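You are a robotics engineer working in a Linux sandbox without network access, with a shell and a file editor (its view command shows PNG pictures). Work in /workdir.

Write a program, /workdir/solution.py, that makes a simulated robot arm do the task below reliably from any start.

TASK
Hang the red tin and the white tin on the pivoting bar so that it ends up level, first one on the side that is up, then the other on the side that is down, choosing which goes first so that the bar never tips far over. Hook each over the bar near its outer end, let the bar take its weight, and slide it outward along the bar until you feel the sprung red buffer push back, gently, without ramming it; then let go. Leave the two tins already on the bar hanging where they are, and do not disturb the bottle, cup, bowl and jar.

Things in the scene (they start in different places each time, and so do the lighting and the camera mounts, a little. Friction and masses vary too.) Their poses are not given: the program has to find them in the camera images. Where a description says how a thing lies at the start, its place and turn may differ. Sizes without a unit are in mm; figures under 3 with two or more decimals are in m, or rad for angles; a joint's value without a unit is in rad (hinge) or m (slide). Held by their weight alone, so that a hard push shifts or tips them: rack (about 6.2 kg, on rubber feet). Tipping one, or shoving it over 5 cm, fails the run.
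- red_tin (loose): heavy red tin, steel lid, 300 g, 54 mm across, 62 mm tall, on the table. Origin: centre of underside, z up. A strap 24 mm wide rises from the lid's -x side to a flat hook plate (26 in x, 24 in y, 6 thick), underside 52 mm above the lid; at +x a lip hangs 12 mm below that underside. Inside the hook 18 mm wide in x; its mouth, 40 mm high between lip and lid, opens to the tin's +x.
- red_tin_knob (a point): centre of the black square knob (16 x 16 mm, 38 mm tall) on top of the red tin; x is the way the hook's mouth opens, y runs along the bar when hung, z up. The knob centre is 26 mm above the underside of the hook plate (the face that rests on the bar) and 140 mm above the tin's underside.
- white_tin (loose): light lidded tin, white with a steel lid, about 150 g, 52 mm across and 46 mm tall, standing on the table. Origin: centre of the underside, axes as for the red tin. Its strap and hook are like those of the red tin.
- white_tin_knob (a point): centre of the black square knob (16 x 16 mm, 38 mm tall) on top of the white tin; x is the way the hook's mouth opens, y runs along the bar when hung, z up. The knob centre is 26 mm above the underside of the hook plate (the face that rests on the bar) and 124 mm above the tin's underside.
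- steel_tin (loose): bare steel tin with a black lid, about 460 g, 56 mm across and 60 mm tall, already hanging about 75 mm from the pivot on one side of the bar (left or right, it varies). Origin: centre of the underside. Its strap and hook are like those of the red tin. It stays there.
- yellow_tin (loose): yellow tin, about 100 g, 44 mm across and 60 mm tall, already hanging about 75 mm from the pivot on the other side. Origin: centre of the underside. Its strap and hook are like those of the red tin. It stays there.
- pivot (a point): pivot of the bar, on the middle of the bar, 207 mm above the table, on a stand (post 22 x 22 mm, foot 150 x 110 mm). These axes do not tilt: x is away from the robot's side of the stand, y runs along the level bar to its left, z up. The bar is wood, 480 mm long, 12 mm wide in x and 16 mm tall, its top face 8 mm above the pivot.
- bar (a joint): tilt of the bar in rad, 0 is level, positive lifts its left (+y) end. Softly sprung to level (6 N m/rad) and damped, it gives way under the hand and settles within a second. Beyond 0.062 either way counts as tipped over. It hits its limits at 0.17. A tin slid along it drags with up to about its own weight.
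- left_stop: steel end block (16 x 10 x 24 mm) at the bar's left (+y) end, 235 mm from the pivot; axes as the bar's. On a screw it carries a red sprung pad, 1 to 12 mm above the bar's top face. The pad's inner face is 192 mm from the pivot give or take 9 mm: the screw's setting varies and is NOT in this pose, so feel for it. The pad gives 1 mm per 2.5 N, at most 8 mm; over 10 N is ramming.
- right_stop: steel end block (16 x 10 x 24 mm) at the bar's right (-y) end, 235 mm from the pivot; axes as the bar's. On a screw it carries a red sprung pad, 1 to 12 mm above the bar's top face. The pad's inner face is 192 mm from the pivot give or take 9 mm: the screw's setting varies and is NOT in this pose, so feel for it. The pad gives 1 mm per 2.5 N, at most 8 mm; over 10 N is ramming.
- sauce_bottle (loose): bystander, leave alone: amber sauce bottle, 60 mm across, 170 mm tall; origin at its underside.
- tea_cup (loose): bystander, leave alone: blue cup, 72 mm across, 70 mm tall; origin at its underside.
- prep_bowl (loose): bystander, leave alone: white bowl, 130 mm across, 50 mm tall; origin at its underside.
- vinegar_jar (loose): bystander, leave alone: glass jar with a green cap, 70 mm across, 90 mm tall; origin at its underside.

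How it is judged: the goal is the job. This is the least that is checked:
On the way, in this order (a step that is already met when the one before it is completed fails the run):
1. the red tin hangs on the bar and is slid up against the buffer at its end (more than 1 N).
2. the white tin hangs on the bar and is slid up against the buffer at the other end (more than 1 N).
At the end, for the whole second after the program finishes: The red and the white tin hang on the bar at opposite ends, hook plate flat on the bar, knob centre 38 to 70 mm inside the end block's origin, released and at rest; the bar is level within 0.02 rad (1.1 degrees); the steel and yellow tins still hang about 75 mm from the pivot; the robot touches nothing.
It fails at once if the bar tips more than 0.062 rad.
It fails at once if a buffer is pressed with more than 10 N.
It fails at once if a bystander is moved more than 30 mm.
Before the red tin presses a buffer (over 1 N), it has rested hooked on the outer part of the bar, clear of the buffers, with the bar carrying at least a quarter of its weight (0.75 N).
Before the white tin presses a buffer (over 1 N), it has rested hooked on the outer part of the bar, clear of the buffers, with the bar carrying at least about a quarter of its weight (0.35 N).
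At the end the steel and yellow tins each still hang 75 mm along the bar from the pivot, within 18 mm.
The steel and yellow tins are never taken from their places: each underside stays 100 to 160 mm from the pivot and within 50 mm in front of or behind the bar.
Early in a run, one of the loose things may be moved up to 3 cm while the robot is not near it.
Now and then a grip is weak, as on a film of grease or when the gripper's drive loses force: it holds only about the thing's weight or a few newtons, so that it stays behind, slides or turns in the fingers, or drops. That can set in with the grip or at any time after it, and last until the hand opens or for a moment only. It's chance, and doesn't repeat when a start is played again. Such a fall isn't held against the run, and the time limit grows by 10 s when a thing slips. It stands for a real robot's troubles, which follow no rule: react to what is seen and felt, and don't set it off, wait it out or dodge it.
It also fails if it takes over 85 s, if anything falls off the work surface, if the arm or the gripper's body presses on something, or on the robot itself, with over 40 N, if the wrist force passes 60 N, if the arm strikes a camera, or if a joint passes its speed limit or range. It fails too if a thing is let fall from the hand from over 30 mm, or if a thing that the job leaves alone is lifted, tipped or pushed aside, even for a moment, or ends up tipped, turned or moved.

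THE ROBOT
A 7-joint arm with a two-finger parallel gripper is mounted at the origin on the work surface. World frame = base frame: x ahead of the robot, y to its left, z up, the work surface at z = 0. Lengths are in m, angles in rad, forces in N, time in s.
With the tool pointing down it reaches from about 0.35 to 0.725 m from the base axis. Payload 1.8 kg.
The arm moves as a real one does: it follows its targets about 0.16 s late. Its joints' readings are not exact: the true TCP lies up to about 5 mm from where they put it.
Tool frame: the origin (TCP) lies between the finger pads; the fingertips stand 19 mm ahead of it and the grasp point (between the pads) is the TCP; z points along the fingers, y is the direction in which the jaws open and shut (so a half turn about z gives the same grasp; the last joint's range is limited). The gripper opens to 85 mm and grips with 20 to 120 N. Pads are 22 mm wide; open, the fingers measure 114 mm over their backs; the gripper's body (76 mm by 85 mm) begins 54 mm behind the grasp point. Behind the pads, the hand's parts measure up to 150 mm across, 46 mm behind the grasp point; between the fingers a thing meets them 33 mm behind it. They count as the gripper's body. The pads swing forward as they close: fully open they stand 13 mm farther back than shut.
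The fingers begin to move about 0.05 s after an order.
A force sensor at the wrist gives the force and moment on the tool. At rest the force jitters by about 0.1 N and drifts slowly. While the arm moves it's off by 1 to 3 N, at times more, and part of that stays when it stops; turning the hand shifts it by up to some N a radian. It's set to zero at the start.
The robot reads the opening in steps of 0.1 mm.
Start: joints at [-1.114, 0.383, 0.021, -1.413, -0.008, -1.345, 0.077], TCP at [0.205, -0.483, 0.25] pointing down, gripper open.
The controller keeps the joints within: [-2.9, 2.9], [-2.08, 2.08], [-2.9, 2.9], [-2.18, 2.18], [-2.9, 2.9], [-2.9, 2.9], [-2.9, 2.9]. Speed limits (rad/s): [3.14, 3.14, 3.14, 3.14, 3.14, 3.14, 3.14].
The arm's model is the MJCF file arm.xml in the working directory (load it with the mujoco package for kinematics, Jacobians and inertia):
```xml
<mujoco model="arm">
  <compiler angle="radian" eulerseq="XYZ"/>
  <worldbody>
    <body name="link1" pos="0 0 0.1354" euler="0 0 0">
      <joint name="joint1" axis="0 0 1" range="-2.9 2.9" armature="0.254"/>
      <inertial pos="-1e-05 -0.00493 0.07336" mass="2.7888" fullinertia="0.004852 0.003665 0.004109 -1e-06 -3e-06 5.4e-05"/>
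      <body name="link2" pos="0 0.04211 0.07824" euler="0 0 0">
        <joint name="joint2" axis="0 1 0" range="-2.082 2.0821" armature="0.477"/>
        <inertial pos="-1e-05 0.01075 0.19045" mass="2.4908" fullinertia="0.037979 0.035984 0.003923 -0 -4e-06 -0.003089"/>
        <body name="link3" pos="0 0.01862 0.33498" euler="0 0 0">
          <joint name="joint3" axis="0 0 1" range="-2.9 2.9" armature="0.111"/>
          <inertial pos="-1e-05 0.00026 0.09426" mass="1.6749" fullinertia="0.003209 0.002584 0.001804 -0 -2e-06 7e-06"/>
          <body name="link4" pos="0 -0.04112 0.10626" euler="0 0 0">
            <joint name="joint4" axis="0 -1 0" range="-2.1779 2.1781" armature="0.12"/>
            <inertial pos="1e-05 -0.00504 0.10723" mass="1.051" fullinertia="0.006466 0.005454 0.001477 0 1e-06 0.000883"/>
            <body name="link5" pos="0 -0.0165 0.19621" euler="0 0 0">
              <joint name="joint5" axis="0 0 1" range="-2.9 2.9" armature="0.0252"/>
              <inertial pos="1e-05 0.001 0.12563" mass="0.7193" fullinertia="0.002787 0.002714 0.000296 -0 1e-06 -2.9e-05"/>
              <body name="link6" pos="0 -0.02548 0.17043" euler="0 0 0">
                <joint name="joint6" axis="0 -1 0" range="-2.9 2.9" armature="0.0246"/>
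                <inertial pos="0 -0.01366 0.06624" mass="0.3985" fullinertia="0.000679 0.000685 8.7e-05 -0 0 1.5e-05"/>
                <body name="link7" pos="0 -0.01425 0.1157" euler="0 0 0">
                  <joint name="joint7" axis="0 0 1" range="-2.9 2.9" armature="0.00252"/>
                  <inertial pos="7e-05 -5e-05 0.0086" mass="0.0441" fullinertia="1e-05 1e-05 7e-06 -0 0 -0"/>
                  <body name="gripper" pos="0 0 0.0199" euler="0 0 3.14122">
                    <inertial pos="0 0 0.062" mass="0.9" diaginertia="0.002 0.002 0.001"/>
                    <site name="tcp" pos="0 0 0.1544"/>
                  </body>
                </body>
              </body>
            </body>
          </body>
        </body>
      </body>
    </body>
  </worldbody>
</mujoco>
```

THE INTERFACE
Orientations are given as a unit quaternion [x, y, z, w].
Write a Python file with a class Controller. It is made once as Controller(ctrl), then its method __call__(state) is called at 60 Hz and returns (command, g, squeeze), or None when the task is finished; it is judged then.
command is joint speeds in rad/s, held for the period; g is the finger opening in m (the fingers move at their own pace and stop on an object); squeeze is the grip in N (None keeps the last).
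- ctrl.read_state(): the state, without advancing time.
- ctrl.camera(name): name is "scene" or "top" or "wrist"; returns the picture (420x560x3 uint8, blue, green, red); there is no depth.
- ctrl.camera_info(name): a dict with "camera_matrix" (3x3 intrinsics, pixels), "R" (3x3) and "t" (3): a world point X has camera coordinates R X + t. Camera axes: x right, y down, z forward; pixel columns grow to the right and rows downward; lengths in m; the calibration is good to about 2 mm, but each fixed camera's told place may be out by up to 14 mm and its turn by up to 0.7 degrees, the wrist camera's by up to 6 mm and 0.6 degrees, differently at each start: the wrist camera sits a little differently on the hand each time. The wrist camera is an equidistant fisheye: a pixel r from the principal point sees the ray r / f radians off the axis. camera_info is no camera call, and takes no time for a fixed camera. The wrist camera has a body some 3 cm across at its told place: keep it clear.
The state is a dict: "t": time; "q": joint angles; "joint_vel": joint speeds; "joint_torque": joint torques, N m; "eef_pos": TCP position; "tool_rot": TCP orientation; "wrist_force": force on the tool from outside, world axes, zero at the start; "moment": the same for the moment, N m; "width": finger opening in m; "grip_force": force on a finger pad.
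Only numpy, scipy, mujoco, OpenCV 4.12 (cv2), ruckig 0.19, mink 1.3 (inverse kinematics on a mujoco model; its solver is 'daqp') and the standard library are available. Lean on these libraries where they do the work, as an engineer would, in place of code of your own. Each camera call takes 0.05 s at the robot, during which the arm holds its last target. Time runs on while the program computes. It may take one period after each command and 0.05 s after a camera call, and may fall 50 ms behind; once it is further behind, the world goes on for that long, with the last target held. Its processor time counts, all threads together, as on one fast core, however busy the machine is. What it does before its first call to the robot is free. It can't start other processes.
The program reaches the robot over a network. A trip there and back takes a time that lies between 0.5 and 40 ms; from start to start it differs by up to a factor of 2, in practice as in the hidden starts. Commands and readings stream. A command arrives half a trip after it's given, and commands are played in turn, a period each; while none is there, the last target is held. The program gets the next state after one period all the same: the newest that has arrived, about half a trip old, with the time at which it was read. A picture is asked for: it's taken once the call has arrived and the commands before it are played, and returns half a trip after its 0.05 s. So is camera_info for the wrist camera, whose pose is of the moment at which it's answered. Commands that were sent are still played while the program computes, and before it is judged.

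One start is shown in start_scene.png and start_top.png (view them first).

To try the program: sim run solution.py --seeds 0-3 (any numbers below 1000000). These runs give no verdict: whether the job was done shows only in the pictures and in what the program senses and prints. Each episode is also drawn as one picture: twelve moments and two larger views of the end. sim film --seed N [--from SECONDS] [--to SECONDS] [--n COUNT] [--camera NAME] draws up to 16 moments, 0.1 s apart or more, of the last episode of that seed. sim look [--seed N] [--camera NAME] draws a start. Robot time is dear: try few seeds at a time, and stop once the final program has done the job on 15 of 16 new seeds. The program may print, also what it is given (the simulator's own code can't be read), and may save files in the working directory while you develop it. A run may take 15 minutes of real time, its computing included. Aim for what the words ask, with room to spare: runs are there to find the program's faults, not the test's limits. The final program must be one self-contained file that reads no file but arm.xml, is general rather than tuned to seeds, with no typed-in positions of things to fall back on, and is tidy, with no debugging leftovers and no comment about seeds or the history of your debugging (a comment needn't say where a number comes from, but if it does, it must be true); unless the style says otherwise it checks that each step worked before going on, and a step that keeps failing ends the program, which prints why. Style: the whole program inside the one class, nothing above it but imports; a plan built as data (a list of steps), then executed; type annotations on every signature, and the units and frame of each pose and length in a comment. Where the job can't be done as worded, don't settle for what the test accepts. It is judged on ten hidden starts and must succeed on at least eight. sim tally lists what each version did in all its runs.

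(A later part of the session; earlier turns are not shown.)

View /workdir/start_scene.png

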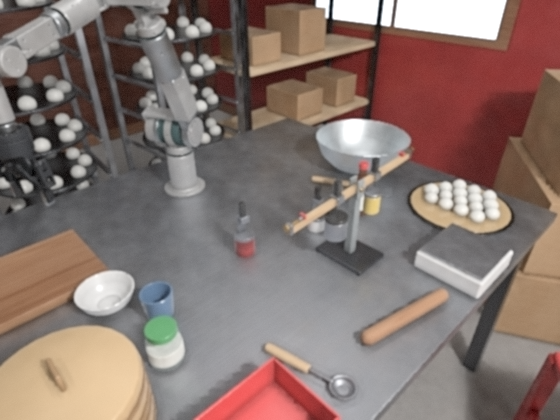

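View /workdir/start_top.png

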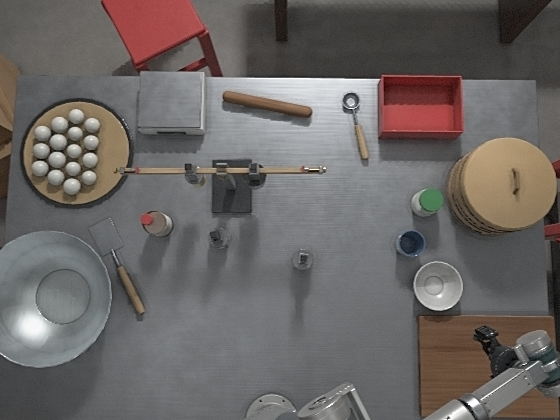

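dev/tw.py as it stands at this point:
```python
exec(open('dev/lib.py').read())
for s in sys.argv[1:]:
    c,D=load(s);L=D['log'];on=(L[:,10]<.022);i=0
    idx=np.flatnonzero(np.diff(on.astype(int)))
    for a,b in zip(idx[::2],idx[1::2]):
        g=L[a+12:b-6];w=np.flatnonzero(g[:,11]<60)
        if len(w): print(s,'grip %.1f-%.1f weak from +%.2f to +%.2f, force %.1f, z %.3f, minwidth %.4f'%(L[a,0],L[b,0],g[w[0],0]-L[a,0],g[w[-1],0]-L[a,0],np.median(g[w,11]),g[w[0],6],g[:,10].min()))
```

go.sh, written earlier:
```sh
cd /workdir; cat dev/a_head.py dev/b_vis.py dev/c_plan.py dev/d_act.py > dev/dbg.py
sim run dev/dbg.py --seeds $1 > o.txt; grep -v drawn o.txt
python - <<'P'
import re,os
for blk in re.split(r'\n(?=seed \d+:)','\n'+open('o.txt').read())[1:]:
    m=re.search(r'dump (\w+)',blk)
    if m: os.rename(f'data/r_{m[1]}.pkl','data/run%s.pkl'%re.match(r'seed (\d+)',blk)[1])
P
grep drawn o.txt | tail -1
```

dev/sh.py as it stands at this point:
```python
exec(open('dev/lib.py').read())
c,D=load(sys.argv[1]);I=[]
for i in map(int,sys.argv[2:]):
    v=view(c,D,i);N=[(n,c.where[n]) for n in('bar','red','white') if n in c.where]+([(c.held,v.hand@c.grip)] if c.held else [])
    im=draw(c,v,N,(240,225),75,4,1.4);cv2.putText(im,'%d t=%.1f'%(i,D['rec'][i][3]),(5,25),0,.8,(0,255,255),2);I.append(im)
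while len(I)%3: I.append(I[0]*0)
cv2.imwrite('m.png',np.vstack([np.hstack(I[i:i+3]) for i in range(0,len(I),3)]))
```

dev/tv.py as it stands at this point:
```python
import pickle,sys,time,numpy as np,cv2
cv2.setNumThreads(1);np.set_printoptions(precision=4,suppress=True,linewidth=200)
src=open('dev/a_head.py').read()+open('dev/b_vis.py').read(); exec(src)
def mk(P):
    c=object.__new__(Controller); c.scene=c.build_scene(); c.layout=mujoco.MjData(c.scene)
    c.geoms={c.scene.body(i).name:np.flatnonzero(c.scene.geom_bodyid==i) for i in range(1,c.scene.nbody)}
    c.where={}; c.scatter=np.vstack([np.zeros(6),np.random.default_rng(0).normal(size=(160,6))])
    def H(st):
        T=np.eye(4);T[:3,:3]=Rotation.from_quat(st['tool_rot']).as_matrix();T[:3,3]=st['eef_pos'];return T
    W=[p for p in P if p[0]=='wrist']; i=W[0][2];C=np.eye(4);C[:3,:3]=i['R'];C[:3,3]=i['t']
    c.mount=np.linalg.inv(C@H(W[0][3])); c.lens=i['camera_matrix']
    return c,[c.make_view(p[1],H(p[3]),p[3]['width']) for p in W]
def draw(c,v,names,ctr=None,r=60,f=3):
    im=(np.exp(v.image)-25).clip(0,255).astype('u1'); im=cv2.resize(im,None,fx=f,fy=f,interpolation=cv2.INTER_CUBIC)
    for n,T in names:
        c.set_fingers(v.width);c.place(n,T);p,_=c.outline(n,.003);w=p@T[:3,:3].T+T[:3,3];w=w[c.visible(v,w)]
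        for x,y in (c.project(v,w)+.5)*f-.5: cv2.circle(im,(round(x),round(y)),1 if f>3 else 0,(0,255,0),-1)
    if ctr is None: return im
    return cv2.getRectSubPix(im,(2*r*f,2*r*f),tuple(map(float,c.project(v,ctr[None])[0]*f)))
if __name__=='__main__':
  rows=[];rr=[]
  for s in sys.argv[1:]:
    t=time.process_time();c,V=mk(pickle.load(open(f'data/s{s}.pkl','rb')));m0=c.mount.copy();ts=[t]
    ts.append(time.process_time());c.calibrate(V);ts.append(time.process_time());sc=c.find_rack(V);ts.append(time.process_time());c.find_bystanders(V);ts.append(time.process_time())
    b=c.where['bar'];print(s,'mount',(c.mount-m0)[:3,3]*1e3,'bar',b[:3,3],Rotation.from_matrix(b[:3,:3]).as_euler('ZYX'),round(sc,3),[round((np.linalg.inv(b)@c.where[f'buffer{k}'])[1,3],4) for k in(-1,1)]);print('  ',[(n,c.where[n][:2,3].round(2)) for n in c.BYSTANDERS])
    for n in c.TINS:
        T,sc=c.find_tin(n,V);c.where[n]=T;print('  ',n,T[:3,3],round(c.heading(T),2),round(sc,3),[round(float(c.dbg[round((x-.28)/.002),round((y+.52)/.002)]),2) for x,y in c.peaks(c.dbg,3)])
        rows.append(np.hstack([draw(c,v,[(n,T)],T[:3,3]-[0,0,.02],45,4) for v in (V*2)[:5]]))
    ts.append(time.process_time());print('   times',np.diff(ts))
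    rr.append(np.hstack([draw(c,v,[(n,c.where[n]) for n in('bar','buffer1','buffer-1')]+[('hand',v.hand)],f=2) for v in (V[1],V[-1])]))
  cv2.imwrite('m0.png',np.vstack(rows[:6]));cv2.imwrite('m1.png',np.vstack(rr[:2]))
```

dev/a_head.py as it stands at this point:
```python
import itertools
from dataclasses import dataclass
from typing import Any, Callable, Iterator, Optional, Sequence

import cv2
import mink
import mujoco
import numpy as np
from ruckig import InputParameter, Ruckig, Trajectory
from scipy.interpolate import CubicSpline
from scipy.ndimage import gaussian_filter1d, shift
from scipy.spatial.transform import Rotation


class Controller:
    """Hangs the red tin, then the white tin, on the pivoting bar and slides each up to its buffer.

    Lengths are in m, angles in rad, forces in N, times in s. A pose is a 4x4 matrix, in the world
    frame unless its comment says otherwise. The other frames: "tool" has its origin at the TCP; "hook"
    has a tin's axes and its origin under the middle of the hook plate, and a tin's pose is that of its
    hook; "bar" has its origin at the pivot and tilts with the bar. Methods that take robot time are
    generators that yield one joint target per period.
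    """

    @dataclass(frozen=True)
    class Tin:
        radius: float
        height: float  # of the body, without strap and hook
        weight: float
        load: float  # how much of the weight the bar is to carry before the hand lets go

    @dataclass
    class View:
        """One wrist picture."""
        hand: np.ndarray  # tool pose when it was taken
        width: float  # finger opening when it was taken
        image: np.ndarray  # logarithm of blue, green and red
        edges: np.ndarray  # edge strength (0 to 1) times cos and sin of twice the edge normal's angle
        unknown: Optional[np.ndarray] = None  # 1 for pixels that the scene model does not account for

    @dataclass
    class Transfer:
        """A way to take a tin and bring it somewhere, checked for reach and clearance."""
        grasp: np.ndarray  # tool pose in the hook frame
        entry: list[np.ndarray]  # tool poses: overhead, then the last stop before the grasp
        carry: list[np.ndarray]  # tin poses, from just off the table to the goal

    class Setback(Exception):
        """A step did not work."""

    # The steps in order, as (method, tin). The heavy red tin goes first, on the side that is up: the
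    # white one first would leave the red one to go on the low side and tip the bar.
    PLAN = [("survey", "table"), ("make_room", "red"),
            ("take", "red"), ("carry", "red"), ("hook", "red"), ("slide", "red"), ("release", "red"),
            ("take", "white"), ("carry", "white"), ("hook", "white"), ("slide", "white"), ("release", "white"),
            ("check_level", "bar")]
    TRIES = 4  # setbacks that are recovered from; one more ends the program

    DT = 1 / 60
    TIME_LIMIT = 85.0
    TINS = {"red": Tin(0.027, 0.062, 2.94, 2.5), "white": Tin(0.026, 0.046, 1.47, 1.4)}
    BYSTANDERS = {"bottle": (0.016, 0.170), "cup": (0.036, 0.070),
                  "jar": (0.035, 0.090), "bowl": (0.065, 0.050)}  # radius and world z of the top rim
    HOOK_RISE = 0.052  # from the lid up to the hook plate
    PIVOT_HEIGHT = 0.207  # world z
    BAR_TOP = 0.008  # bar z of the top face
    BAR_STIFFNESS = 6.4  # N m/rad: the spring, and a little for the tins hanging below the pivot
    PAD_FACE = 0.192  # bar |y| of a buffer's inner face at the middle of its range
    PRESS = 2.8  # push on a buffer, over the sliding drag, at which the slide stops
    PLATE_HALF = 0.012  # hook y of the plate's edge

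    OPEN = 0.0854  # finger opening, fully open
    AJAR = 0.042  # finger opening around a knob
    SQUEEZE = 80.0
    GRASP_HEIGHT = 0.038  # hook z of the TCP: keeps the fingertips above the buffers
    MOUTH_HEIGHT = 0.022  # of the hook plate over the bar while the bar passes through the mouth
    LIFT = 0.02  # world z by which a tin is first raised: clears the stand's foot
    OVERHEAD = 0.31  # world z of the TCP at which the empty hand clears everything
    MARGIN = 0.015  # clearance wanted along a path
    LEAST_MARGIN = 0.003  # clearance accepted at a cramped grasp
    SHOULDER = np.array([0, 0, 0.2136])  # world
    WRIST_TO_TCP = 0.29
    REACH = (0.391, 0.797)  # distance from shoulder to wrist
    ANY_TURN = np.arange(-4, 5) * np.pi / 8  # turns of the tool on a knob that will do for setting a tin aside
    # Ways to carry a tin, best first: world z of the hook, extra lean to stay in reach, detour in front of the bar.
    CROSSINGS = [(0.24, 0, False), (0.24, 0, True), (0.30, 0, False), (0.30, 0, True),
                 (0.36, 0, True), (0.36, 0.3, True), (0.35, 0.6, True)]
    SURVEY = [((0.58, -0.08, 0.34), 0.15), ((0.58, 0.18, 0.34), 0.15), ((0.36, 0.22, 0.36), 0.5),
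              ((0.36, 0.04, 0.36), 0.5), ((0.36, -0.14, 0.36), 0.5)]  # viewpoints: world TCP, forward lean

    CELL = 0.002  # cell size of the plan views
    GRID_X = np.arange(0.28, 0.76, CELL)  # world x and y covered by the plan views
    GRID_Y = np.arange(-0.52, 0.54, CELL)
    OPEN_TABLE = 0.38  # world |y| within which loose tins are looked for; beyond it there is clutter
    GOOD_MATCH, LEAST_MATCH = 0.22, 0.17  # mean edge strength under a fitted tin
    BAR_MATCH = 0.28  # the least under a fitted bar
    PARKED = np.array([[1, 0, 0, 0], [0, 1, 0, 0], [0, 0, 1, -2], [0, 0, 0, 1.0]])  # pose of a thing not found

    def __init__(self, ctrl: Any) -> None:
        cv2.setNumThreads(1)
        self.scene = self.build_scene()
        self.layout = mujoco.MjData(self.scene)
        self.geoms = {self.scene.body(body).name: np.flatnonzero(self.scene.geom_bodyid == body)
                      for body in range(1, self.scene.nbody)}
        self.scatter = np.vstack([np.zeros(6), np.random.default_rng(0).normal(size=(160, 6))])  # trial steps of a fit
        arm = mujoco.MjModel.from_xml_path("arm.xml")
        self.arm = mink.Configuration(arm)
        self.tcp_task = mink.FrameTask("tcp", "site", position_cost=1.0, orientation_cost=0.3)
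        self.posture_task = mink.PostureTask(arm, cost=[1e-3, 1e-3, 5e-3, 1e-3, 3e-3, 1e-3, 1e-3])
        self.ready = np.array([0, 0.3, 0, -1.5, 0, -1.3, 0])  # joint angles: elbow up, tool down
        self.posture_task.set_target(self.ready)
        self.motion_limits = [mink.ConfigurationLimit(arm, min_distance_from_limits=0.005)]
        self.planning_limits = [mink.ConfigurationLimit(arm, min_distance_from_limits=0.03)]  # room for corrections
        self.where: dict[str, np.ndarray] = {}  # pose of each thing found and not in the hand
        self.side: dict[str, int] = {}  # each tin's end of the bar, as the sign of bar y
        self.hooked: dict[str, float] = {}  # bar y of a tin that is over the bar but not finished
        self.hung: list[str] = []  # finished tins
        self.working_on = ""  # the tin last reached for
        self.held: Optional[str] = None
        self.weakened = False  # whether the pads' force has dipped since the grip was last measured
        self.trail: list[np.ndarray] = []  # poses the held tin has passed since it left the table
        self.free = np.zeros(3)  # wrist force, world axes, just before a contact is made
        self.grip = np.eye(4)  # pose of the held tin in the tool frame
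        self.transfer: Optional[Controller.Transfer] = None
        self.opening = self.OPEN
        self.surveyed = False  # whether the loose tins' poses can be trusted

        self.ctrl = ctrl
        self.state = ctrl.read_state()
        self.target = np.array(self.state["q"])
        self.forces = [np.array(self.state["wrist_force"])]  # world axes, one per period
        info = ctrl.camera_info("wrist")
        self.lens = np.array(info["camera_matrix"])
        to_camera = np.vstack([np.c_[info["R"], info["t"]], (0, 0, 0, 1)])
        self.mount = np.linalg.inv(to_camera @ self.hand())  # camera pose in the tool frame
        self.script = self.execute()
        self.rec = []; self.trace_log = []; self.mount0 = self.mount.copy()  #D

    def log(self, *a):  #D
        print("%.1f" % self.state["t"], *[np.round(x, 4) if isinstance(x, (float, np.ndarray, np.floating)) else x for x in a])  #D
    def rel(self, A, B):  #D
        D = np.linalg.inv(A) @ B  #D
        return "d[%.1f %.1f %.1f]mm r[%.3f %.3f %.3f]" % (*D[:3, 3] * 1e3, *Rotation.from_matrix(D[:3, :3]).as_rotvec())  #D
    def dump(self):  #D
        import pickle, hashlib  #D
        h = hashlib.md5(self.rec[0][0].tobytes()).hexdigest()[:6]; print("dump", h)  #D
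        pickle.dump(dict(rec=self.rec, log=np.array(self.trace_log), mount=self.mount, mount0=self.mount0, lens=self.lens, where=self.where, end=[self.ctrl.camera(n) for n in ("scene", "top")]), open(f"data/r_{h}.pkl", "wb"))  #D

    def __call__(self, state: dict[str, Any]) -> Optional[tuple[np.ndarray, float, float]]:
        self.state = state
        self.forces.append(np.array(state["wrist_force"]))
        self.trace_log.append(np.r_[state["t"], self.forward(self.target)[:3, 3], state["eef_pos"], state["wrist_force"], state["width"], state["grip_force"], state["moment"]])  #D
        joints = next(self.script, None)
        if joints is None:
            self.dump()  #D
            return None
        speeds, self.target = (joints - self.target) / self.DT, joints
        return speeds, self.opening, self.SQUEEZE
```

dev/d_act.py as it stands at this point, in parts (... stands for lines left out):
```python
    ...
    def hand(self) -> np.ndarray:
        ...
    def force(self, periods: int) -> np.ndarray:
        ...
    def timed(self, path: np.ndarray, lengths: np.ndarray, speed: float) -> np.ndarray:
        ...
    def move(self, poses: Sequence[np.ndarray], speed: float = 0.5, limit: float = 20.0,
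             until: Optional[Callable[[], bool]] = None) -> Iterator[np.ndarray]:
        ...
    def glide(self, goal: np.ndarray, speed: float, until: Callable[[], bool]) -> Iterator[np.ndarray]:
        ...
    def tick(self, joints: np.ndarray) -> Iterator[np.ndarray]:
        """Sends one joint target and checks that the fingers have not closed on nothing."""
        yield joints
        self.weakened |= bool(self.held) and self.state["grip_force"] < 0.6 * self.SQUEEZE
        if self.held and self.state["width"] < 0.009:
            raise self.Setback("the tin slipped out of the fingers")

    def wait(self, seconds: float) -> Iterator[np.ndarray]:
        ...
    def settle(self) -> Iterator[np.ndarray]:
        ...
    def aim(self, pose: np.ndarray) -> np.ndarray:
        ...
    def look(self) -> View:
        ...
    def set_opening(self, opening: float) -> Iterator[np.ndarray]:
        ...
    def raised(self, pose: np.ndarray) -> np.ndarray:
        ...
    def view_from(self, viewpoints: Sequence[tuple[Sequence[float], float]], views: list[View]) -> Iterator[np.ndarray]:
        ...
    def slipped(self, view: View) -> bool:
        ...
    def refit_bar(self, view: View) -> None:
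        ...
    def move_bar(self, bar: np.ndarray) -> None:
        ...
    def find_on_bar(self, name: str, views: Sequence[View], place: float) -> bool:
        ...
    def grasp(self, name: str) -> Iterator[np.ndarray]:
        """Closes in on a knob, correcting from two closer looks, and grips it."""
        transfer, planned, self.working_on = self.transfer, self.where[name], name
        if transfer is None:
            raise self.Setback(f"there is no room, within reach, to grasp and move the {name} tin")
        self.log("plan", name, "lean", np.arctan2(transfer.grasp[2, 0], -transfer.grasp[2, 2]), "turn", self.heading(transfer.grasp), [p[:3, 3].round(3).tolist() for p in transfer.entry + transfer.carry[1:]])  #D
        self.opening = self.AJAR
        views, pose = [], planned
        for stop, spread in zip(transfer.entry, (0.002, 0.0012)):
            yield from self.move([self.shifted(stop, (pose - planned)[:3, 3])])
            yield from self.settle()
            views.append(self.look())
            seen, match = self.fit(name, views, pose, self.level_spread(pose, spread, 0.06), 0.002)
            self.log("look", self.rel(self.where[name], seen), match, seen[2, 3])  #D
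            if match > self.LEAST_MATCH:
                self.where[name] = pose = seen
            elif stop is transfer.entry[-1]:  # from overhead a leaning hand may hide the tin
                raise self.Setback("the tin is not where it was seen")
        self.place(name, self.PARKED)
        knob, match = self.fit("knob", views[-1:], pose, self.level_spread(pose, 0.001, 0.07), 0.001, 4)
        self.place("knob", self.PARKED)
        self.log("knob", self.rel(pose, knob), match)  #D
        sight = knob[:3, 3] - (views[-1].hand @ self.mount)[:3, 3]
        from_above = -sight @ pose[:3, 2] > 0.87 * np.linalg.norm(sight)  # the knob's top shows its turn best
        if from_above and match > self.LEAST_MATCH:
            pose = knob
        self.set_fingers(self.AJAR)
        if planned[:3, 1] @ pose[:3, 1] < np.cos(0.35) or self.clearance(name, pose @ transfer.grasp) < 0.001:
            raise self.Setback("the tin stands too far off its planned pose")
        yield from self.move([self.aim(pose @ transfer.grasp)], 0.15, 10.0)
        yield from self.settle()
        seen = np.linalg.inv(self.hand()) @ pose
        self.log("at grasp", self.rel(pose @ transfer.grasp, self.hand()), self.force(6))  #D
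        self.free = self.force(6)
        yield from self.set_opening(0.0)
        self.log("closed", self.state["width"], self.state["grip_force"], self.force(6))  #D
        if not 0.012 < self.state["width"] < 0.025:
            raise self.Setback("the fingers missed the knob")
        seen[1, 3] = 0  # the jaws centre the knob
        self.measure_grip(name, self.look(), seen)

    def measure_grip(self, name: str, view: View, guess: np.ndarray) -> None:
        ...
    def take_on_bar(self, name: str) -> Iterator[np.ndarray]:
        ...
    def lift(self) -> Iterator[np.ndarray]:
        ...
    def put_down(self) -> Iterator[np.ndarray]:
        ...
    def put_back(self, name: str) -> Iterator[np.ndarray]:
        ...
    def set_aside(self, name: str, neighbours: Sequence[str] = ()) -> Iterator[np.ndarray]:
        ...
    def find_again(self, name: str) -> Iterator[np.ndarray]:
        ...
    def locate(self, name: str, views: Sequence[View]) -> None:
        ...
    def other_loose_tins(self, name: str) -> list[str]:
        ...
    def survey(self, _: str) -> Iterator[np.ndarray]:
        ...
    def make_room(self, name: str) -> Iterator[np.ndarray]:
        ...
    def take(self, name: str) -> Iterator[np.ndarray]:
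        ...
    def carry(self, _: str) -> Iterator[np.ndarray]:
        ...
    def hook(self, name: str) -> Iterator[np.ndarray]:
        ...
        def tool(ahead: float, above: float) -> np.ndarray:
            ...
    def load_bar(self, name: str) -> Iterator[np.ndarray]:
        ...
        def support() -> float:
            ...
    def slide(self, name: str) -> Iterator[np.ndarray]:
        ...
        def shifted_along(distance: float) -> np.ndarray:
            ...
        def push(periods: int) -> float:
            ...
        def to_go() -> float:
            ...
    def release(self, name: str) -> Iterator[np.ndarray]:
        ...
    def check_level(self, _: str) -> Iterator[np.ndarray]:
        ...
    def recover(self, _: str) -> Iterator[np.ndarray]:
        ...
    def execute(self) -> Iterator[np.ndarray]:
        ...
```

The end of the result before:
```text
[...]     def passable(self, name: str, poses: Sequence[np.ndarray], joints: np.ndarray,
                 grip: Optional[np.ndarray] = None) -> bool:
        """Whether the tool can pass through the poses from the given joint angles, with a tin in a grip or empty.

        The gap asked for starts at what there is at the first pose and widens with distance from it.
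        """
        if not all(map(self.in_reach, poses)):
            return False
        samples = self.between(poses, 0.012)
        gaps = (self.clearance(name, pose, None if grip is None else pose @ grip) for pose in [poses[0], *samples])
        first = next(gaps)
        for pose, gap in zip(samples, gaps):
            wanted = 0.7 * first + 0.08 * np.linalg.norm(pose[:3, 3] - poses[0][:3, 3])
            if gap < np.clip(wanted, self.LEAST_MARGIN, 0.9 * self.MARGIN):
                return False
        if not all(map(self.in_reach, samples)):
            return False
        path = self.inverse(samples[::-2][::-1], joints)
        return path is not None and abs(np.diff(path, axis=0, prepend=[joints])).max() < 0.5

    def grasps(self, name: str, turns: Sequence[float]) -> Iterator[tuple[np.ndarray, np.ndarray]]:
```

```bash
cd /workdir; bash dev/go.sh 206,41 | grep -vE " (buffer|eased|bar d|at grasp|closed|votes|look|knob) ?" | cut -c1-200
```

```text
seed 206: ran (69.37 s, 1.87 s of it while the program computed)
  peaks (forces smoothed over 0.04 s; joint_speed as a share of its limit): {'wrist_N': 9.51, 'joint_speed': 0.55}
  printed:
    7.9 mount [-0.7556  0.9625 -2.5292] bar [0.5819 0.1102 0.208 ] -0.0381 0.0407 0.4799 [-0.192, 0.184]
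    7.9 red found [ 0.5582 -0.0868  0.1135] 0.5174 0.3212 5
    7.9 rel [-0.0162 -0.1978]
    7.9 white found [0.4567 0.2009 0.0977] 0.4489 0.2404 5
    7.9 rel [-0.1286  0.0858]
    7.9 aside red [ 0.44  -0.1    0.135]
    7.9 plan red lean 0.5 turn -0.7854 [[0.53, -0.079, 0.31], [0.53, -0.079, 0.173], [0.508, -0.085, 0.135], [0.508, -0.085, 0.239], [0.44, -0.1, 0.24], [0.44, -0.1, 0.135]]
    12.0 s, take red: the tin stands too far off its planned pose.
    17.7 red found [ 0.5574 -0.0869  0.1142] 0.4625 0.3437 3
    17.7 rel [-0.0169 -0.1979]
    17.7 aside red [ 0.44  -0.1    0.135]
    17.7 plan red lean 0.6 turn -0.3927 [[0.527, -0.089, 0.31], [0.527, -0.089, 0.173], [0.507, -0.085, 0.135], [0.507, -0.085, 0.24], [0.44, -0.1, 0.24], [0.44, -0.1, 0.135]]
    21.9 seated d[-0.4 -0.3 -0.0]mm r[-0.000 -0.007 -0.042] 0.305
    21.9 other 1.1213
    22.7 lifted [-0.0907 -0.3553 -2.9881]
    22.7 grip d[0.6 -0.0 -4.8]mm r[-0.000 -0.013 0.000] 0.3212 0.3196 77.9472 0.0167
    29.5 stands [ 0.442  -0.1011  0.115 ] 1.1154 0.2418
    29.5 plan red lean 0.2 turn -0.0 [[0.442, -0.101, 0.31], [0.442, -0.101, 0.194], [0.442, -0.101, 0.135], [0.442, -0.101, 0.299], [0.538, 0.265, 0.3], [0.538, 0.265, 0.244]]
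    33.1 seated d[0.5 -0.7 -0.0]mm r[-0.000 0.005 0.000] 0.3296
    33.1 other 0.8292
    34.0 lifted [ 0.2284  0.0716 -2.9935]
    34.1 grip d[-0.6 0.1 -0.8]mm r[-0.000 -0.003 -0.000] 0.3308 0.3364 78.3737 0.0143
    38.2 grip d[-1.3 -0.0 -2.4]mm r[-0.000 0.003 0.000] 0.4745 0.4951 78.3629 0.0143
    39.6 grip d[-1.2 0.2 -2.1]mm r[-0.000 -0.005 0.000] 0.3669 0.3776 78.3736 0.0143
    40.5 engaged [-0.2223  0.1227 -0.1802] d[0.4 -0.5 5.2]mm r[0.000 -0.001 0.000]
    41.8 loaded [-0.3034 -0.4405  2.5517] 2.5
    45.6 pressed 3.7205 drag 0.8329 past 0.0013 [-1.5639 -4.603   2.5038]
    48.4 plan white lean 0.2 turn -0.0 [[0.456, 0.201, 0.31], [0.456, 0.201, 0.178], [0.457, 0.201, 0.119], [0.457, 0.201, 0.239], [0.526, -0.048, 0.244], [0.526, -0.048, 0.244]]
    52.4 seated d[-0.8 0.5 0.0]mm r[0.000 -0.006 -0.033] 0.2548
    52.4 other 0.8803
    53.3 lifted [ 0.009   0.2526 -1.6715]
    53.3 grip d[-0.5 0.4 -3.9]mm r[0.000 -0.002 -0.000] 0.293 0.3149 79.1191 0.0143
    56.0 grip d[-0.3 -0.5 -2.4]mm r[-0.000 -0.001 0.000] 0.4631 0.4598 79.0675 0.0143
    57.2 grip d[-0.4 -0.5 -2.9]mm r[0.000 -0.005 0.000] 0.4027 0.4139 79.0349 0.0143
    58.1 engaged [ 0.2137 -0.0403 -0.4525] d[0.2 0.2 5.3]mm r[-0.000 -0.001 -0.000]
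    59.3 loaded [0.2229 0.1785 1.0784] 1.4
    62.7 pressed 3.6305 drag 0.5211 past 0.0005 [0.1686 4.196  1.1539]
    dump 9152b7
seed 41: ran (76.62 s, 1.66 s of it while the program computed)
  peaks (forces smoothed over 0.04 s; joint_speed as a share of its limit): {'wrist_N': 12.22, 'joint_speed': 0.96}
  printed:
    8.0 mount [-2.6332  0.74    3.7774] bar [0.5886 0.1316 0.2069] 0.0967 -0.0437 0.4934 [-0.2, 0.199]
    8.0 red found [0.4837 0.021  0.1108] 0.3729 0.3193 3
    8.0 rel [-0.1151 -0.0999]
    8.0 white found [0.5556 0.     0.098 ] -0.357 0.3171 5
    8.0 rel [-0.0455 -0.1278]
    8.0 aside white [ 0.49   -0.1     0.1179]
    8.0 plan white lean 0.3 turn 0.3927 [[0.528, -0.001, 0.31], [0.528, -0.001, 0.157], [0.54, -0.02, 0.118], [0.54, -0.02, 0.239], [0.49, -0.1, 0.24], [0.49, -0.1, 0.118]]
    13.1 seated d[0.3 -1.3 -0.0]mm r[-0.000 0.004 0.068] 0.3482
    13.1 other 0.8363
    13.4 lifted [-0.1035  0.3777  0.6289]
    13.4 grip d[-0.7 1.4 -8.4]mm r[0.000 0.035 0.000] 0.2709 0.2381 78.6379 0.0145
    13.4 s, make_room red: the grip is weak.
    20.8 white found [ 0.5601 -0.0027  0.0963] 0.1071 0.2919 3
    20.8 rel [-0.0413 -0.131 ]
    20.8 aside white [ 0.49   -0.1     0.1179]
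    20.8 plan white lean 0.3 turn 0.0 [[0.533, -0.006, 0.31], [0.533, -0.006, 0.157], [0.545, -0.022, 0.118], [0.545, -0.022, 0.239], [0.49, -0.1, 0.24], [0.49, -0.1, 0.118]]
    25.1 seated d[0.4 -0.6 -0.0]mm r[0.000 0.006 0.004] 0.3353
    25.1 other 0.7919
    25.9 lifted [ 0.2715  0.1604 -1.4568]
    25.9 grip d[-0.2 0.2 -1.0]mm r[-0.000 0.002 -0.000] 0.3241 0.3304 78.9841 0.0144
    31.8 stands [ 0.4927 -0.1025  0.0979] 0.0448 0.2981
    31.8 plan red lean 0.2 turn -0.0 [[0.484, 0.021, 0.31], [0.484, 0.021, 0.193], [0.484, 0.021, 0.134], [0.484, 0.021, 0.239], [0.555, -0.041, 0.244], [0.555, -0.041, 0.244]]
    35.4 seated d[-1.1 -0.3 -0.0]mm r[0.000 -0.002 0.031] 0.3382
    35.4 other 0.7761
    36.2 lifted [-0.0291  0.03   -2.966 ]
    36.3 grip d[-0.4 -0.4 -4.9]mm r[0.000 0.007 -0.000] 0.38 0.3721 78.7333 0.0144
    38.4 grip d[0.2 -0.4 -0.3]mm r[-0.000 -0.002 -0.000] 0.4932 0.4862 78.6627 0.0144
    39.7 grip d[-0.3 0.2 -3.6]mm r[0.000 -0.005 0.000] 0.419 0.4269 78.7139 0.0144
    40.6 engaged [-0.1408 -0.1122 -0.2629] d[0.1 0.2 5.3]mm r[-0.001 -0.001 0.000]
    42.0 loaded [-0.4046 -0.1647  2.3508] 2.5
    45.7 pressed 3.687 drag 0.5915 past 0.0019 [-1.4134  4.26    2.1472]
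    48.4 plan white lean 0.2 turn -0.0 [[0.492, -0.102, 0.31], [0.492, -0.102, 0.177], [0.493, -0.102, 0.118], [0.493, -0.102, 0.239], [0.493, -0.102, 0.239], [0.493, 0.291, 0.244], [0.523, 0.294, 0.2
    52.4 seated d[-1.0 -0.8 0.0]mm r[-0.000 0.000 0.013] 0.3913
    52.4 other 0.8151
    52.7 lifted [ 0.1132 -0.4397  0.8135]
    52.8 grip d[-0.3 -0.2 -2.0]mm r[0.000 -0.002 -0.000] 0.3969 0.4122 26.6768 0.0155
    52.8 s, take white: the grip is weak.
    55.0 plan white lean 0.2 turn -0.0 [[0.492, -0.101, 0.31], [0.492, -0.101, 0.177], [0.492, -0.101, 0.118], [0.492, -0.101, 0.239], [0.492, -0.101, 0.239], [0.493, 0.291, 0.244], [0.523, 0.294, 0.2
    58.1 seated d[-1.1 -0.8 0.0]mm r[0.000 -0.000 0.029] 0.3736
    58.1 other 0.8148
    59.0 lifted [ 0.187  -0.5601 -1.1528]
    59.0 grip d[-0.4 0.5 -5.9]mm r[-0.000 -0.001 0.000] 0.4145 0.4281 79.0383 0.0144
    62.1 grip d[0.8 0.2 -0.0]mm r[0.000 0.007 -0.000] 0.4733 0.4831 78.981 0.0144
    63.8 grip d[1.1 0.4 -1.9]mm r[0.000 -0.001 0.000] 0.3767 0.3816 78.9972 0.0144
    64.7 engaged [-0.3562  0.128   0.2341] d[-0.3 0.9 5.2]mm r[-0.000 -0.001 0.002]
    65.8 loaded [-2.151e-01  1.700e-03  1.702e+00] 1.4
    69.6 pressed 2.8451 drag 0.5714 past 0.0015 [-0.8504 -3.5963  1.8222]
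    dump 502fd9
2 run
seed 206 drawn, picture: /workdir/pics/film_59_206.png
```

```bash
cd /workdir; python - <<'P'
exec(open('dev/lib.py').read())
for s,(a,b) in (('41',(12.85,13.7)),('4',(31.0,31.6))):
    c,D=load(s);L=D['log']
    v=np.linalg.norm(np.diff(L[:,1:4],axis=0),axis=1)*60; w=np.linalg.norm(np.diff(L[:,4:7],axis=0),axis=1)/np.maximum(np.diff(L[:,0]),1e-3)
    print(s,'max target speed',v.max(),L[v.argmax(),0],'eef',w.max(),L[w.argmax(),0], 'max mz',abs(L[:,14]).max(),L[abs(L[:,14]).argmax(),0])
    for r in L[(L[:,0]>a)&(L[:,0]<b)]: print(r[[0,6,7,8,9,10,11,12,13,14]])
P
```

```text
41 max target speed 0.6009014285916524 0.675 eef 0.6471859657020985 0.8583 max mz 0.27040692373831715 13.15
[12.8667  0.1364  0.1562 -1.8432 -0.2996  0.0299  0.     -0.0551  0.1757 -0.0157]
[12.8833  0.1364  0.1887 -1.8256 -0.3041  0.0275  0.     -0.0645  0.178  -0.0105]
[12.9     0.1364  0.1718 -1.8651 -0.291   0.025   0.     -0.0582  0.188  -0.0126]
[12.9167  0.1364  0.1106 -1.8693 -0.2414  0.0224  0.     -0.0586  0.1892 -0.009 ]
[12.9333  0.1364  0.1286 -2.1953  1.2268  0.02    6.4091  0.0615  0.1486  0.0253]
[12.95    0.1366 -0.2071 -1.1536 -0.3998  0.0179 49.1237 -0.017   0.2605 -0.0013]
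[12.9667  0.1367  0.8086 -2.3076 -0.6142  0.0168 78.3845 -0.0205  0.1778  0.0029]
[12.9833  0.1367  0.5229 -1.9752  1.2396  0.0167 78.0486 -0.06    0.1372 -0.0117]
[13.      0.1367  0.5469 -1.6031  0.6727  0.0167 78.0277 -0.0722  0.1671 -0.0077]
[13.0167  0.1367  0.1098 -1.6009  0.3332  0.0167 78.0347 -0.064   0.183  -0.021 ]
[13.1     0.1367 -0.0948 -1.3891  0.3847  0.0167 78.1015 -0.0173  0.1816 -0.006 ]
[13.1167  0.1367  0.0843 -1.4442  0.4188  0.0167 78.1375 -0.0172  0.1816 -0.0152]
[13.1333  0.1367  0.8254 -1.2735 -0.1339  0.0155 37.9105 -0.0634  0.1886 -0.1587]
[13.15    0.1372  1.6487 -3.5077  0.2885  0.0145 78.6465 -0.1182  0.0879 -0.2704]
[13.1667  0.1373  1.0759 -1.9144 -0.5873  0.0145 78.2642 -0.1446  0.0589 -0.0399]
[13.1833  0.137   1.2952 -2.0632 -0.0454  0.0145 78.2704 -0.165   0.0978 -0.034 ]
[13.2     0.137   1.638  -1.8751 -0.3114  0.0145 78.345  -0.162   0.1159 -0.0524]
[13.2167  0.1369  0.295  -1.3231  0.3478  0.0145 78.432  -0.1116  0.1158 -0.0262]
[13.2333  0.1369 -0.2756 -1.72   -0.2432  0.0145 78.3885 -0.0313  0.1656 -0.0118]
[13.25    0.1369 -0.8135 -1.5965  1.3924  0.0145 78.6083  0.0015  0.1699 -0.0036]
[13.2667  0.1369  0.6704 -1.0646  0.6567  0.0145 78.5781  0.0615  0.1229  0.0173]
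[13.2833  0.1369  0.0553 -0.958   0.7611  0.0145 78.6681  0.0632  0.1328  0.02  ]
[13.3     0.1369 -0.3871 -1.1669  0.4758  0.0145 78.721   0.0491  0.1402  0.0088]
[13.3167  0.1369 -0.0766 -1.2067  0.7922  0.0145 78.6684  0.037   0.1432  0.0068]
[13.3333  0.1369  0.0479 -1.3474  0.6645  0.0145 78.6112  0.0296  0.1386  0.0043]
[13.35    0.1369  0.0728 -1.4454  0.6338  0.0145 78.6508 -0.0113  0.1401 -0.0022]
[13.3667  0.1369 -0.0774 -1.5002  0.396   0.0145 78.664  -0.0421  0.148  -0.0085]
[13.3833  0.1369  0.173  -1.4392  0.3688  0.0145 78.6305 -0.0478  0.1513 -0.0142]
[13.4583  0.1369  0.2141 -1.5884  0.2112  0.0145 78.6094 -0.0458  0.1413 -0.0262]
[13.475   0.1369  0.3081 -1.4089  0.2657  0.0145 78.6128 -0.0553  0.1384 -0.0157]
[13.4917  0.1369  0.3155 -1.5264  0.087   0.0145 78.6079 -0.0659  0.1415 -0.0231]
[13.5083  0.1369  0.2601 -1.5645  0.3026  0.0145 78.5982 -0.0696  0.1409 -0.0217]
[13.525   0.1369  0.3452 -1.4901  0.1955  0.0145 78.5828 -0.0718  0.1393 -0.0229]
[13.5417  0.1369  0.3113 -1.4879  0.2184  0.0145 78.5877 -0.0711  0.1319 -0.022 ]
[13.5583  0.1369  0.3984 -1.4552  0.2134  0.0145 78.6004 -0.0699  0.1401 -0.0285]
[13.575   0.1369  0.2925 -1.4207  0.1124  0.0145 78.5957 -0.0667  0.1363 -0.0239]
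[13.5917  0.1369  0.3981 -1.4602  0.1403  0.0145 78.5861 -0.0625  0.1334 -0.016 ]
[13.6083  0.1369  0.3254 -1.3585  0.2634  0.0145 78.5917 -0.0589  0.1346 -0.028 ]
[13.625   0.1369  0.2081 -1.4448  0.2484  0.0145 78.5996 -0.0607  0.1373 -0.0281]
[13.6417  0.1369  0.2606 -1.4388  0.2525  0.0145 78.596  -0.0555  0.1358 -0.0251]
[13.6583  0.1369  0.4323 -1.6151  0.2942  0.0145 78.5903 -0.0548  0.1276 -0.022 ]
[13.675   0.1369  0.6911 -1.6236  0.1854  0.0145 78.6194 -0.0415  0.1176 -0.0216]
[13.6917  0.1369  0.6259 -1.4635  0.3395  0.0145 78.6504 -0.0515  0.107  -0.0226]
4 max target speed 0.6009013570510298 0.6667 eef 0.6505166353693422 0.85 max mz 0.27828890658000693 31.1333
[31.0167  0.2834  1.955  -1.5104 -3.5301  0.0146 78.2617 -0.0279  0.1563  0.0192]
[31.0333  0.2835  2.2362 -0.8503 -2.9001  0.0146 78.2591 -0.0258  0.1441  0.0204]
[31.05    0.2835  2.8754 -1.0049 -2.7318  0.0146 78.2598 -0.031   0.1414  0.0164]
[31.0667  0.2835  2.1778 -0.7985 -3.0366  0.0146 78.2606 -0.0282  0.1343  0.0185]
[31.0833  0.2834  3.6654 -1.0603 -3.4192  0.0146 78.2606 -0.0224  0.1186  0.021 ]
[31.1     0.2834  3.9285 -0.9026 -3.4082  0.0146 78.2601 -0.0016  0.1149  0.0241]
[31.1167  0.2833  3.155  -1.506  -2.86    0.0146 78.2598 -0.0022  0.1259  0.0205]
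[31.1333  0.2832  4.2048 -0.6595 -2.6924  0.0142 82.3778  0.0761  0.1083  0.2783]
[31.15    0.2831  3.5175 -0.1221 -2.4096  0.0142 84.1321  0.0861  0.1283  0.0404]
[31.1667  0.283   2.9871 -1.1148 -2.0732  0.0142 84.1495  0.0145  0.1936  0.0119]
[31.1833  0.283   2.8122 -1.899  -1.9358  0.0142 84.1491 -0.0057  0.1992  0.0205]
[31.2     0.2829  2.6367 -1.3684 -2.0537  0.0149 61.5528 -0.0048  0.1476  0.02  ]
[31.2167  0.283   3.2751 -1.917  -2.5499  0.0153 36.0146 -0.0083  0.1386  0.022 ]
[31.2333  0.2831  2.9088 -2.3884 -2.2895  0.0153 32.528  -0.0067  0.1121  0.0317]
[31.25    0.2832  3.3629 -1.7474 -1.1919  0.0143 76.2792 -0.0102  0.1272  0.0197]
[31.2667  0.2832  2.6323 -2.0176 -2.3932  0.0142 82.147  -0.0143  0.1011  0.0174]
[31.2833  0.2832  3.2773 -2.1003 -2.3372  0.0142 82.1413 -0.0076  0.1348  0.0219]
[31.3     0.2831  2.7106 -1.8613 -2.1903  0.0142 82.1418  0.0256  0.1361  0.0188]
[31.3167  0.2831  2.6248 -2.2361 -2.4185  0.0142 82.1754  0.0116  0.1498  0.0089]
[31.3333  0.2831  2.9384 -2.1316 -1.9695  0.0142 82.1757 -0.0468  0.1474  0.0099]
[31.35    0.2832  2.9534 -1.7272 -2.759   0.0142 82.1912 -0.0838  0.1142  0.0114]
[31.3667  0.2832  2.8446 -1.9731 -2.9512  0.0142 82.1969 -0.0832  0.0744  0.0143]
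[31.3833  0.2832  2.8047 -1.9267 -2.7094  0.0142 82.1973 -0.0501  0.0437  0.0197]
[31.4     0.2832  3.1866 -2.0742 -2.9463  0.0142 82.1976 -0.0157  0.0413  0.0213]
[31.4167  0.2832  3.3869 -1.7139 -3.0123  0.0142 82.1975  0.0015  0.0558  0.0198]
[31.4333  0.2831  3.0387 -1.4313 -3.0517  0.0142 82.1972 -0.0038  0.0828  0.024 ]
[31.45    0.283   2.7535 -1.1623 -3.1409  0.0142 82.197  -0.0077  0.095   0.0207]
[31.4667  0.2829  2.883  -1.1621 -2.8377  0.0142 82.1965 -0.0008  0.1104  0.0224]
[31.4833  0.2828  2.8439 -1.3065 -3.165   0.0142 82.1965  0.0032  0.1138  0.0265]
[31.5     0.2828  2.879  -1.3073 -2.8234  0.0142 82.1966  0.0157  0.1094  0.0196]
[31.5167  0.2828  2.6671 -1.4021 -2.5435  0.0142 82.1967  0.0229  0.1262  0.027 ]
[31.5333  0.2828  2.7705 -1.6438 -2.5217  0.0142 82.197   0.0288  0.1309  0.031 ]
[31.55    0.2828  2.7421 -1.6341 -2.8458  0.0142 82.1973  0.0214  0.1353  0.0325]
[31.5667  0.2828  2.5865 -1.5559 -2.953   0.0142 82.197   0.0177  0.1412  0.0342]
[31.5833  0.2829  2.3973 -1.9645 -2.8831  0.0142 82.2006  0.0065  0.1842  0.0252]
```

```bash
cd /workdir; python - <<'P'
exec(open('dev/ed.py').read())
edit('dev/a_head.py',[
("    SQUEEZE = 80.0\n","    SQUEEZE = 40.0  # kept low: a cocked knob that snaps square in the jaws jerks the last joint\n    FIRM_SQUEEZE = 80.0  # holds a toppled tin out level by its knob\n"),
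("        self.opening = self.OPEN\n","        self.opening, self.squeeze = self.OPEN, self.SQUEEZE\n"),
("self.opening, self.SQUEEZE\n","self.opening, self.squeeze\n"),
('state["moment"]])','state["moment"], state["joint_vel"]])'),
])
edit('dev/d_act.py',[
('< 0.6 * self.SQUEEZE','< 0.7 * self.squeeze'),
('''        self.free = self.force(6)
        yield from self.set_opening(0.0)''','''        self.free = self.force(6)
        self.squeeze = self.FIRM_SQUEEZE if self.toppled(pose) else self.SQUEEZE
        yield from self.set_opening(0.0)''')])
P
bash dev/go.sh 41,4,206 | grep -vE " (buffer|eased|bar d|at grasp|votes|look|knob|found|rel|mount|other) ?" | cut -c1-130; python dev/tw.py 41 4 206
```

```text
seed 41: ran (59.19 s, 1.48 s of it while the program computed)
  peaks (forces smoothed over 0.04 s; joint_speed as a share of its limit): {'wrist_N': 13.04, 'joint_speed': 0.49}
  printed:
    8.0 aside white [ 0.49   -0.1     0.1179]
    8.0 plan white lean 0.3 turn 0.3927 [[0.528, -0.001, 0.31], [0.528, -0.001, 0.157], [0.54, -0.02, 0.118], [0.54, -0.02, 0.239]
    12.9 closed 0.0184 39.0656 [ 0.5222 -1.5719 -0.6634]
    13.0 seated d[0.0 -0.5 -0.0]mm r[-0.000 0.004 0.038] 0.3535
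    13.8 lifted [ 0.5108 -0.179  -1.2726]
    13.8 grip d[0.2 0.1 0.1]mm r[-0.000 0.001 0.000] 0.3663 0.3647 39.0388 0.0184
    20.1 stands [ 0.492  -0.1013  0.0979] 0.1184 0.2566
    20.1 plan red lean 0.2 turn -0.0 [[0.484, 0.021, 0.31], [0.484, 0.021, 0.193], [0.484, 0.021, 0.134], [0.484, 0.021, 0.239], [
    23.8 closed 0.0152 42.2005 [ 0.6117 -1.5111  1.6128]
    23.8 seated d[-0.2 -0.2 -0.0]mm r[-0.000 0.006 0.010] 0.3421
    24.7 lifted [-0.572  -0.0115 -3.0992]
    24.8 grip d[-0.5 -0.2 -0.9]mm r[-0.000 0.003 0.000] 0.3534 0.351 41.6619 0.0152
    26.8 grip d[-0.3 -0.6 1.6]mm r[0.000 -0.010 -0.000] 0.4732 0.4831 41.6436 0.0152
    28.0 grip d[-0.3 -0.3 0.5]mm r[-0.000 -0.011 -0.000] 0.3795 0.399 41.6569 0.0152
    28.9 engaged [ 0.3133 -0.0895 -0.1506] d[0.2 0.3 5.4]mm r[-0.001 -0.001 0.000]
    30.4 loaded [0.4047 0.4095 2.2798] 2.5
    34.0 pressed 3.5772 drag 0.8385 past 0.0018 [-1.1584  4.4357  2.4448]
    36.6 plan white lean 0.2 turn -0.0 [[0.492, -0.101, 0.31], [0.492, -0.101, 0.177], [0.492, -0.101, 0.118], [0.492, -0.101, 0.2
    40.7 closed 0.0152 41.7525 [ 0.5863 -1.6284  0.4332]
    40.8 seated d[-0.9 -0.9 -0.0]mm r[0.000 0.000 0.016] 0.3823
    41.6 lifted [-0.3759 -0.0764 -1.6923]
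    41.6 grip d[-0.1 0.2 -3.0]mm r[-0.000 0.000 -0.000] 0.4068 0.4162 41.48 0.0152
    44.8 grip d[0.8 0.3 0.5]mm r[-0.000 0.009 -0.000] 0.4757 0.4811 41.5027 0.0152
    46.4 grip d[0.8 0.6 -4.9]mm r[0.000 0.000 -0.000] 0.3551 0.3711 41.5201 0.0152
    47.3 engaged [-0.0849 -0.0636  0.0088] d[0.3 -0.3 5.3]mm r[0.000 -0.001 0.001]
    48.4 loaded [0.0932 0.2029 1.5454] 1.4
    52.1 pressed 2.9168 drag 0.189 past 0.0015 [-0.8115 -3.258   1.3087]
    dump 502fd9
seed 4: ran (64.52 s, 1.15 s of it while the program computed)
  peaks (forces smoothed over 0.04 s; joint_speed as a share of its limit): {'wrist_N': 10.62, 'joint_speed': 0.49}
  printed:
    7.9 aside white [ 0.44   -0.15    0.1181]
    7.9 plan white lean -0.6 turn -0.3927 [[0.63, -0.04, 0.31], [0.63, -0.04, 0.156], [0.636, -0.04, 0.118], [0.647, -0.041, 0.364
    14.9 closed 0.0186 38.9082 [ 4.5974 -1.4449 -0.3833]
    15.0 seated d[-0.4 0.2 -0.0]mm r[0.000 -0.002 0.008] 0.3311
    16.0 lifted [-0.1442 -0.1749 -1.6543]
    16.0 grip d[-0.0 0.1 -0.5]mm r[0.000 -0.005 0.000] 0.3555 0.3552 38.9606 0.0186
    24.0 stands [ 0.4393 -0.1486  0.0981] -0.0962 0.3268
    24.0 plan red lean 0.2 turn -0.0 [[0.437, 0.089, 0.31], [0.437, 0.089, 0.193], [0.437, 0.089, 0.134], [0.437, 0.089, 0.239], [
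    28.1 closed 0.0155 41.436 [ 3.5239 -0.8157  0.4464]
    28.2 seated d[0.6 -0.4 -0.0]mm r[0.000 -0.005 0.085] 0.3264
    29.0 lifted [-0.2027  0.2477 -3.0437]
    29.0 grip d[-0.9 0.2 -7.2]mm r[-0.000 -0.014 -0.000] 0.3478 0.3848 41.0798 0.0155
    32.3 grip d[0.3 0.4 -2.8]mm r[-0.000 -0.000 0.000] 0.4687 0.4871 41.0815 0.0155
    33.9 grip d[0.4 0.6 -2.7]mm r[0.000 -0.007 -0.000] 0.4139 0.4291 41.071 0.0155
    34.9 engaged [-0.2298 -0.1947 -0.2778] d[1.1 -1.8 5.1]mm r[0.000 -0.002 0.000]
    36.3 loaded [0.0206 0.0508 2.3709] 2.5
    39.8 pressed 3.5816 drag 0.4532 past 0.0013 [-1.5416 -3.9877  2.1526]
    42.5 plan white lean 0.2 turn -0.0 [[0.439, -0.149, 0.31], [0.439, -0.149, 0.177], [0.439, -0.149, 0.118], [0.439, -0.149, 0.2
    47.1 closed 0.0152 41.6319 [ 3.4254 -1.4412  0.7825]
    47.1 seated d[-0.2 -0.1 -0.0]mm r[0.000 -0.005 0.013] 0.3845
    48.0 lifted [ 0.083  -0.0615 -1.6174]
    48.0 grip d[0.0 0.3 -1.7]mm r[-0.000 -0.005 0.000] 0.3953 0.3972 41.2852 0.0152
    50.2 grip d[-0.0 0.3 -1.4]mm r[-0.000 -0.001 -0.000] 0.5252 0.548 41.3211 0.0152
    51.4 grip d[0.0 0.3 -2.1]mm r[-0.000 -0.005 0.000] 0.4225 0.4335 41.3241 0.0152
    52.3 engaged [-0.1868 -0.3931  0.2878] d[0.1 0.2 5.3]mm r[-0.000 -0.001 0.000]
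    53.4 loaded [-0.3918 -0.4355  2.0236] 1.4
    53.9 loaded [ 0.0172 -0.1529  1.8444] 1.4
    57.8 pressed 3.53 drag 0.0605 past 0.0027 [0.642  3.5959 1.2444]
    dump 7aa8cd
seed 206: ran (61.54 s, 1.81 s of it while the program computed)
  peaks (forces smoothed over 0.04 s; joint_speed as a share of its limit): {'wrist_N': 10.85, 'joint_speed': 0.49}
  printed:
    7.9 aside red [ 0.44  -0.1    0.135]
    7.9 plan red lean 0.5 turn -0.7854 [[0.53, -0.079, 0.31], [0.53, -0.079, 0.173], [0.508, -0.085, 0.135], [0.508, -0.085, 0.239
    13.1 closed 0.02 39.055 [ 0.6495 -0.5893  0.0455]
    13.2 seated d[-0.3 -0.5 0.0]mm r[0.000 0.004 -0.021] 0.3039
    14.0 lifted [ 0.2248 -0.1842 -3.3076]
    14.0 grip d[0.1 0.5 -7.5]mm r[-0.000 0.016 -0.000] 0.2792 0.3213 39.1705 0.02
    21.1 stands [ 0.4423 -0.0997  0.115 ] 1.1356 0.2189
    21.1 plan red lean 0.2 turn -0.0 [[0.442, -0.1, 0.31], [0.442, -0.1, 0.194], [0.442, -0.1, 0.135], [0.442, -0.1, 0.299], [0.53
    24.9 closed 0.0152 42.134 [ 1.1262 -0.5864  1.6821]
    25.0 seated d[-0.3 -0.4 -0.0]mm r[0.000 0.006 -0.033] 0.3369
    26.0 lifted [-0.339  -0.0816 -2.993 ]
    26.0 grip d[-0.4 -0.0 -0.7]mm r[-0.000 0.000 0.000] 0.3347 0.3363 41.3491 0.0152
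    30.1 grip d[-1.0 -0.4 -0.8]mm r[-0.000 0.003 0.000] 0.4631 0.4848 41.3371 0.0152
    31.5 grip d[-0.6 -0.2 -0.4]mm r[-0.000 -0.001 -0.000] 0.367 0.376 41.3348 0.0152
    32.4 engaged [ 0.6083 -0.08   -0.0381] d[0.2 -0.5 5.3]mm r[0.000 -0.001 0.001]
    33.8 loaded [0.4859 0.1328 2.0816] 2.5
    37.3 pressed 2.8673 drag 0.7262 past 0.0009 [-0.7074 -3.6844  2.7498]
    40.1 plan white lean 0.2 turn -0.0 [[0.456, 0.201, 0.31], [0.456, 0.201, 0.178], [0.457, 0.201, 0.119], [0.457, 0.201, 0.239],
    44.1 closed 0.0152 41.5717 [ 1.2626 -0.6947  0.2783]
    44.1 seated d[-0.5 -0.3 -0.0]mm r[0.000 0.001 -0.057] 0.2569
    45.0 lifted [-0.0046  0.3831 -1.4465]
    45.1 grip d[-0.8 0.4 -3.8]mm r[-0.000 -0.013 -0.000] 0.2708 0.2609 41.299 0.0152
    48.0 grip d[-0.1 -0.1 -2.7]mm r[-0.000 -0.000 0.000] 0.4598 0.4588 41.351 0.0152
    49.2 grip d[-0.1 0.0 -2.2]mm r[0.000 -0.005 0.000] 0.3902 0.3873 41.2884 0.0152
    50.1 engaged [ 0.198   0.1722 -0.3284] d[0.1 0.2 5.3]mm r[-0.000 -0.001 -0.001]
    51.2 loaded [-0.0737  0.2982  1.7628] 1.4
    54.9 pressed 3.6007 drag 0.7697 past 0.002 [0.0758 4.4169 1.1085]
    dump 9152b7
3 run
seed 206 drawn, picture: /workdir/pics/film_62_206.png
41 grip 12.8-18.4 weak from +0.27 to +5.45, force 39.2, z 0.136, minwidth 0.0184
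41 grip 23.7-35.2 weak from +0.31 to +11.44, force 41.8, z 0.153, minwidth 0.0152
41 grip 40.6-53.7 weak from +0.27 to +12.95, force 41.5, z 0.137, minwidth 0.0152
4 grip 14.8-22.4 weak from +0.31 to +7.46, force 39.0, z 0.136, minwidth 0.0186
4 grip 28.0-41.2 weak from +0.26 to +13.06, force 41.2, z 0.153, minwidth 0.0155
4 grip 47.0-59.2 weak from +0.26 to +12.11, force 41.3, z 0.137, minwidth 0.0152
206 grip 13.0-19.1 weak from +0.32 to +6.02, force 39.2, z 0.153, minwidth 0.0200
206 grip 24.8-38.9 weak from +0.30 to +13.92, force 41.4, z 0.154, minwidth 0.0152
206 grip 44.0-56.3 weak from +0.30 to +12.18, force 41.3, z 0.138, minwidth 0.0152
```

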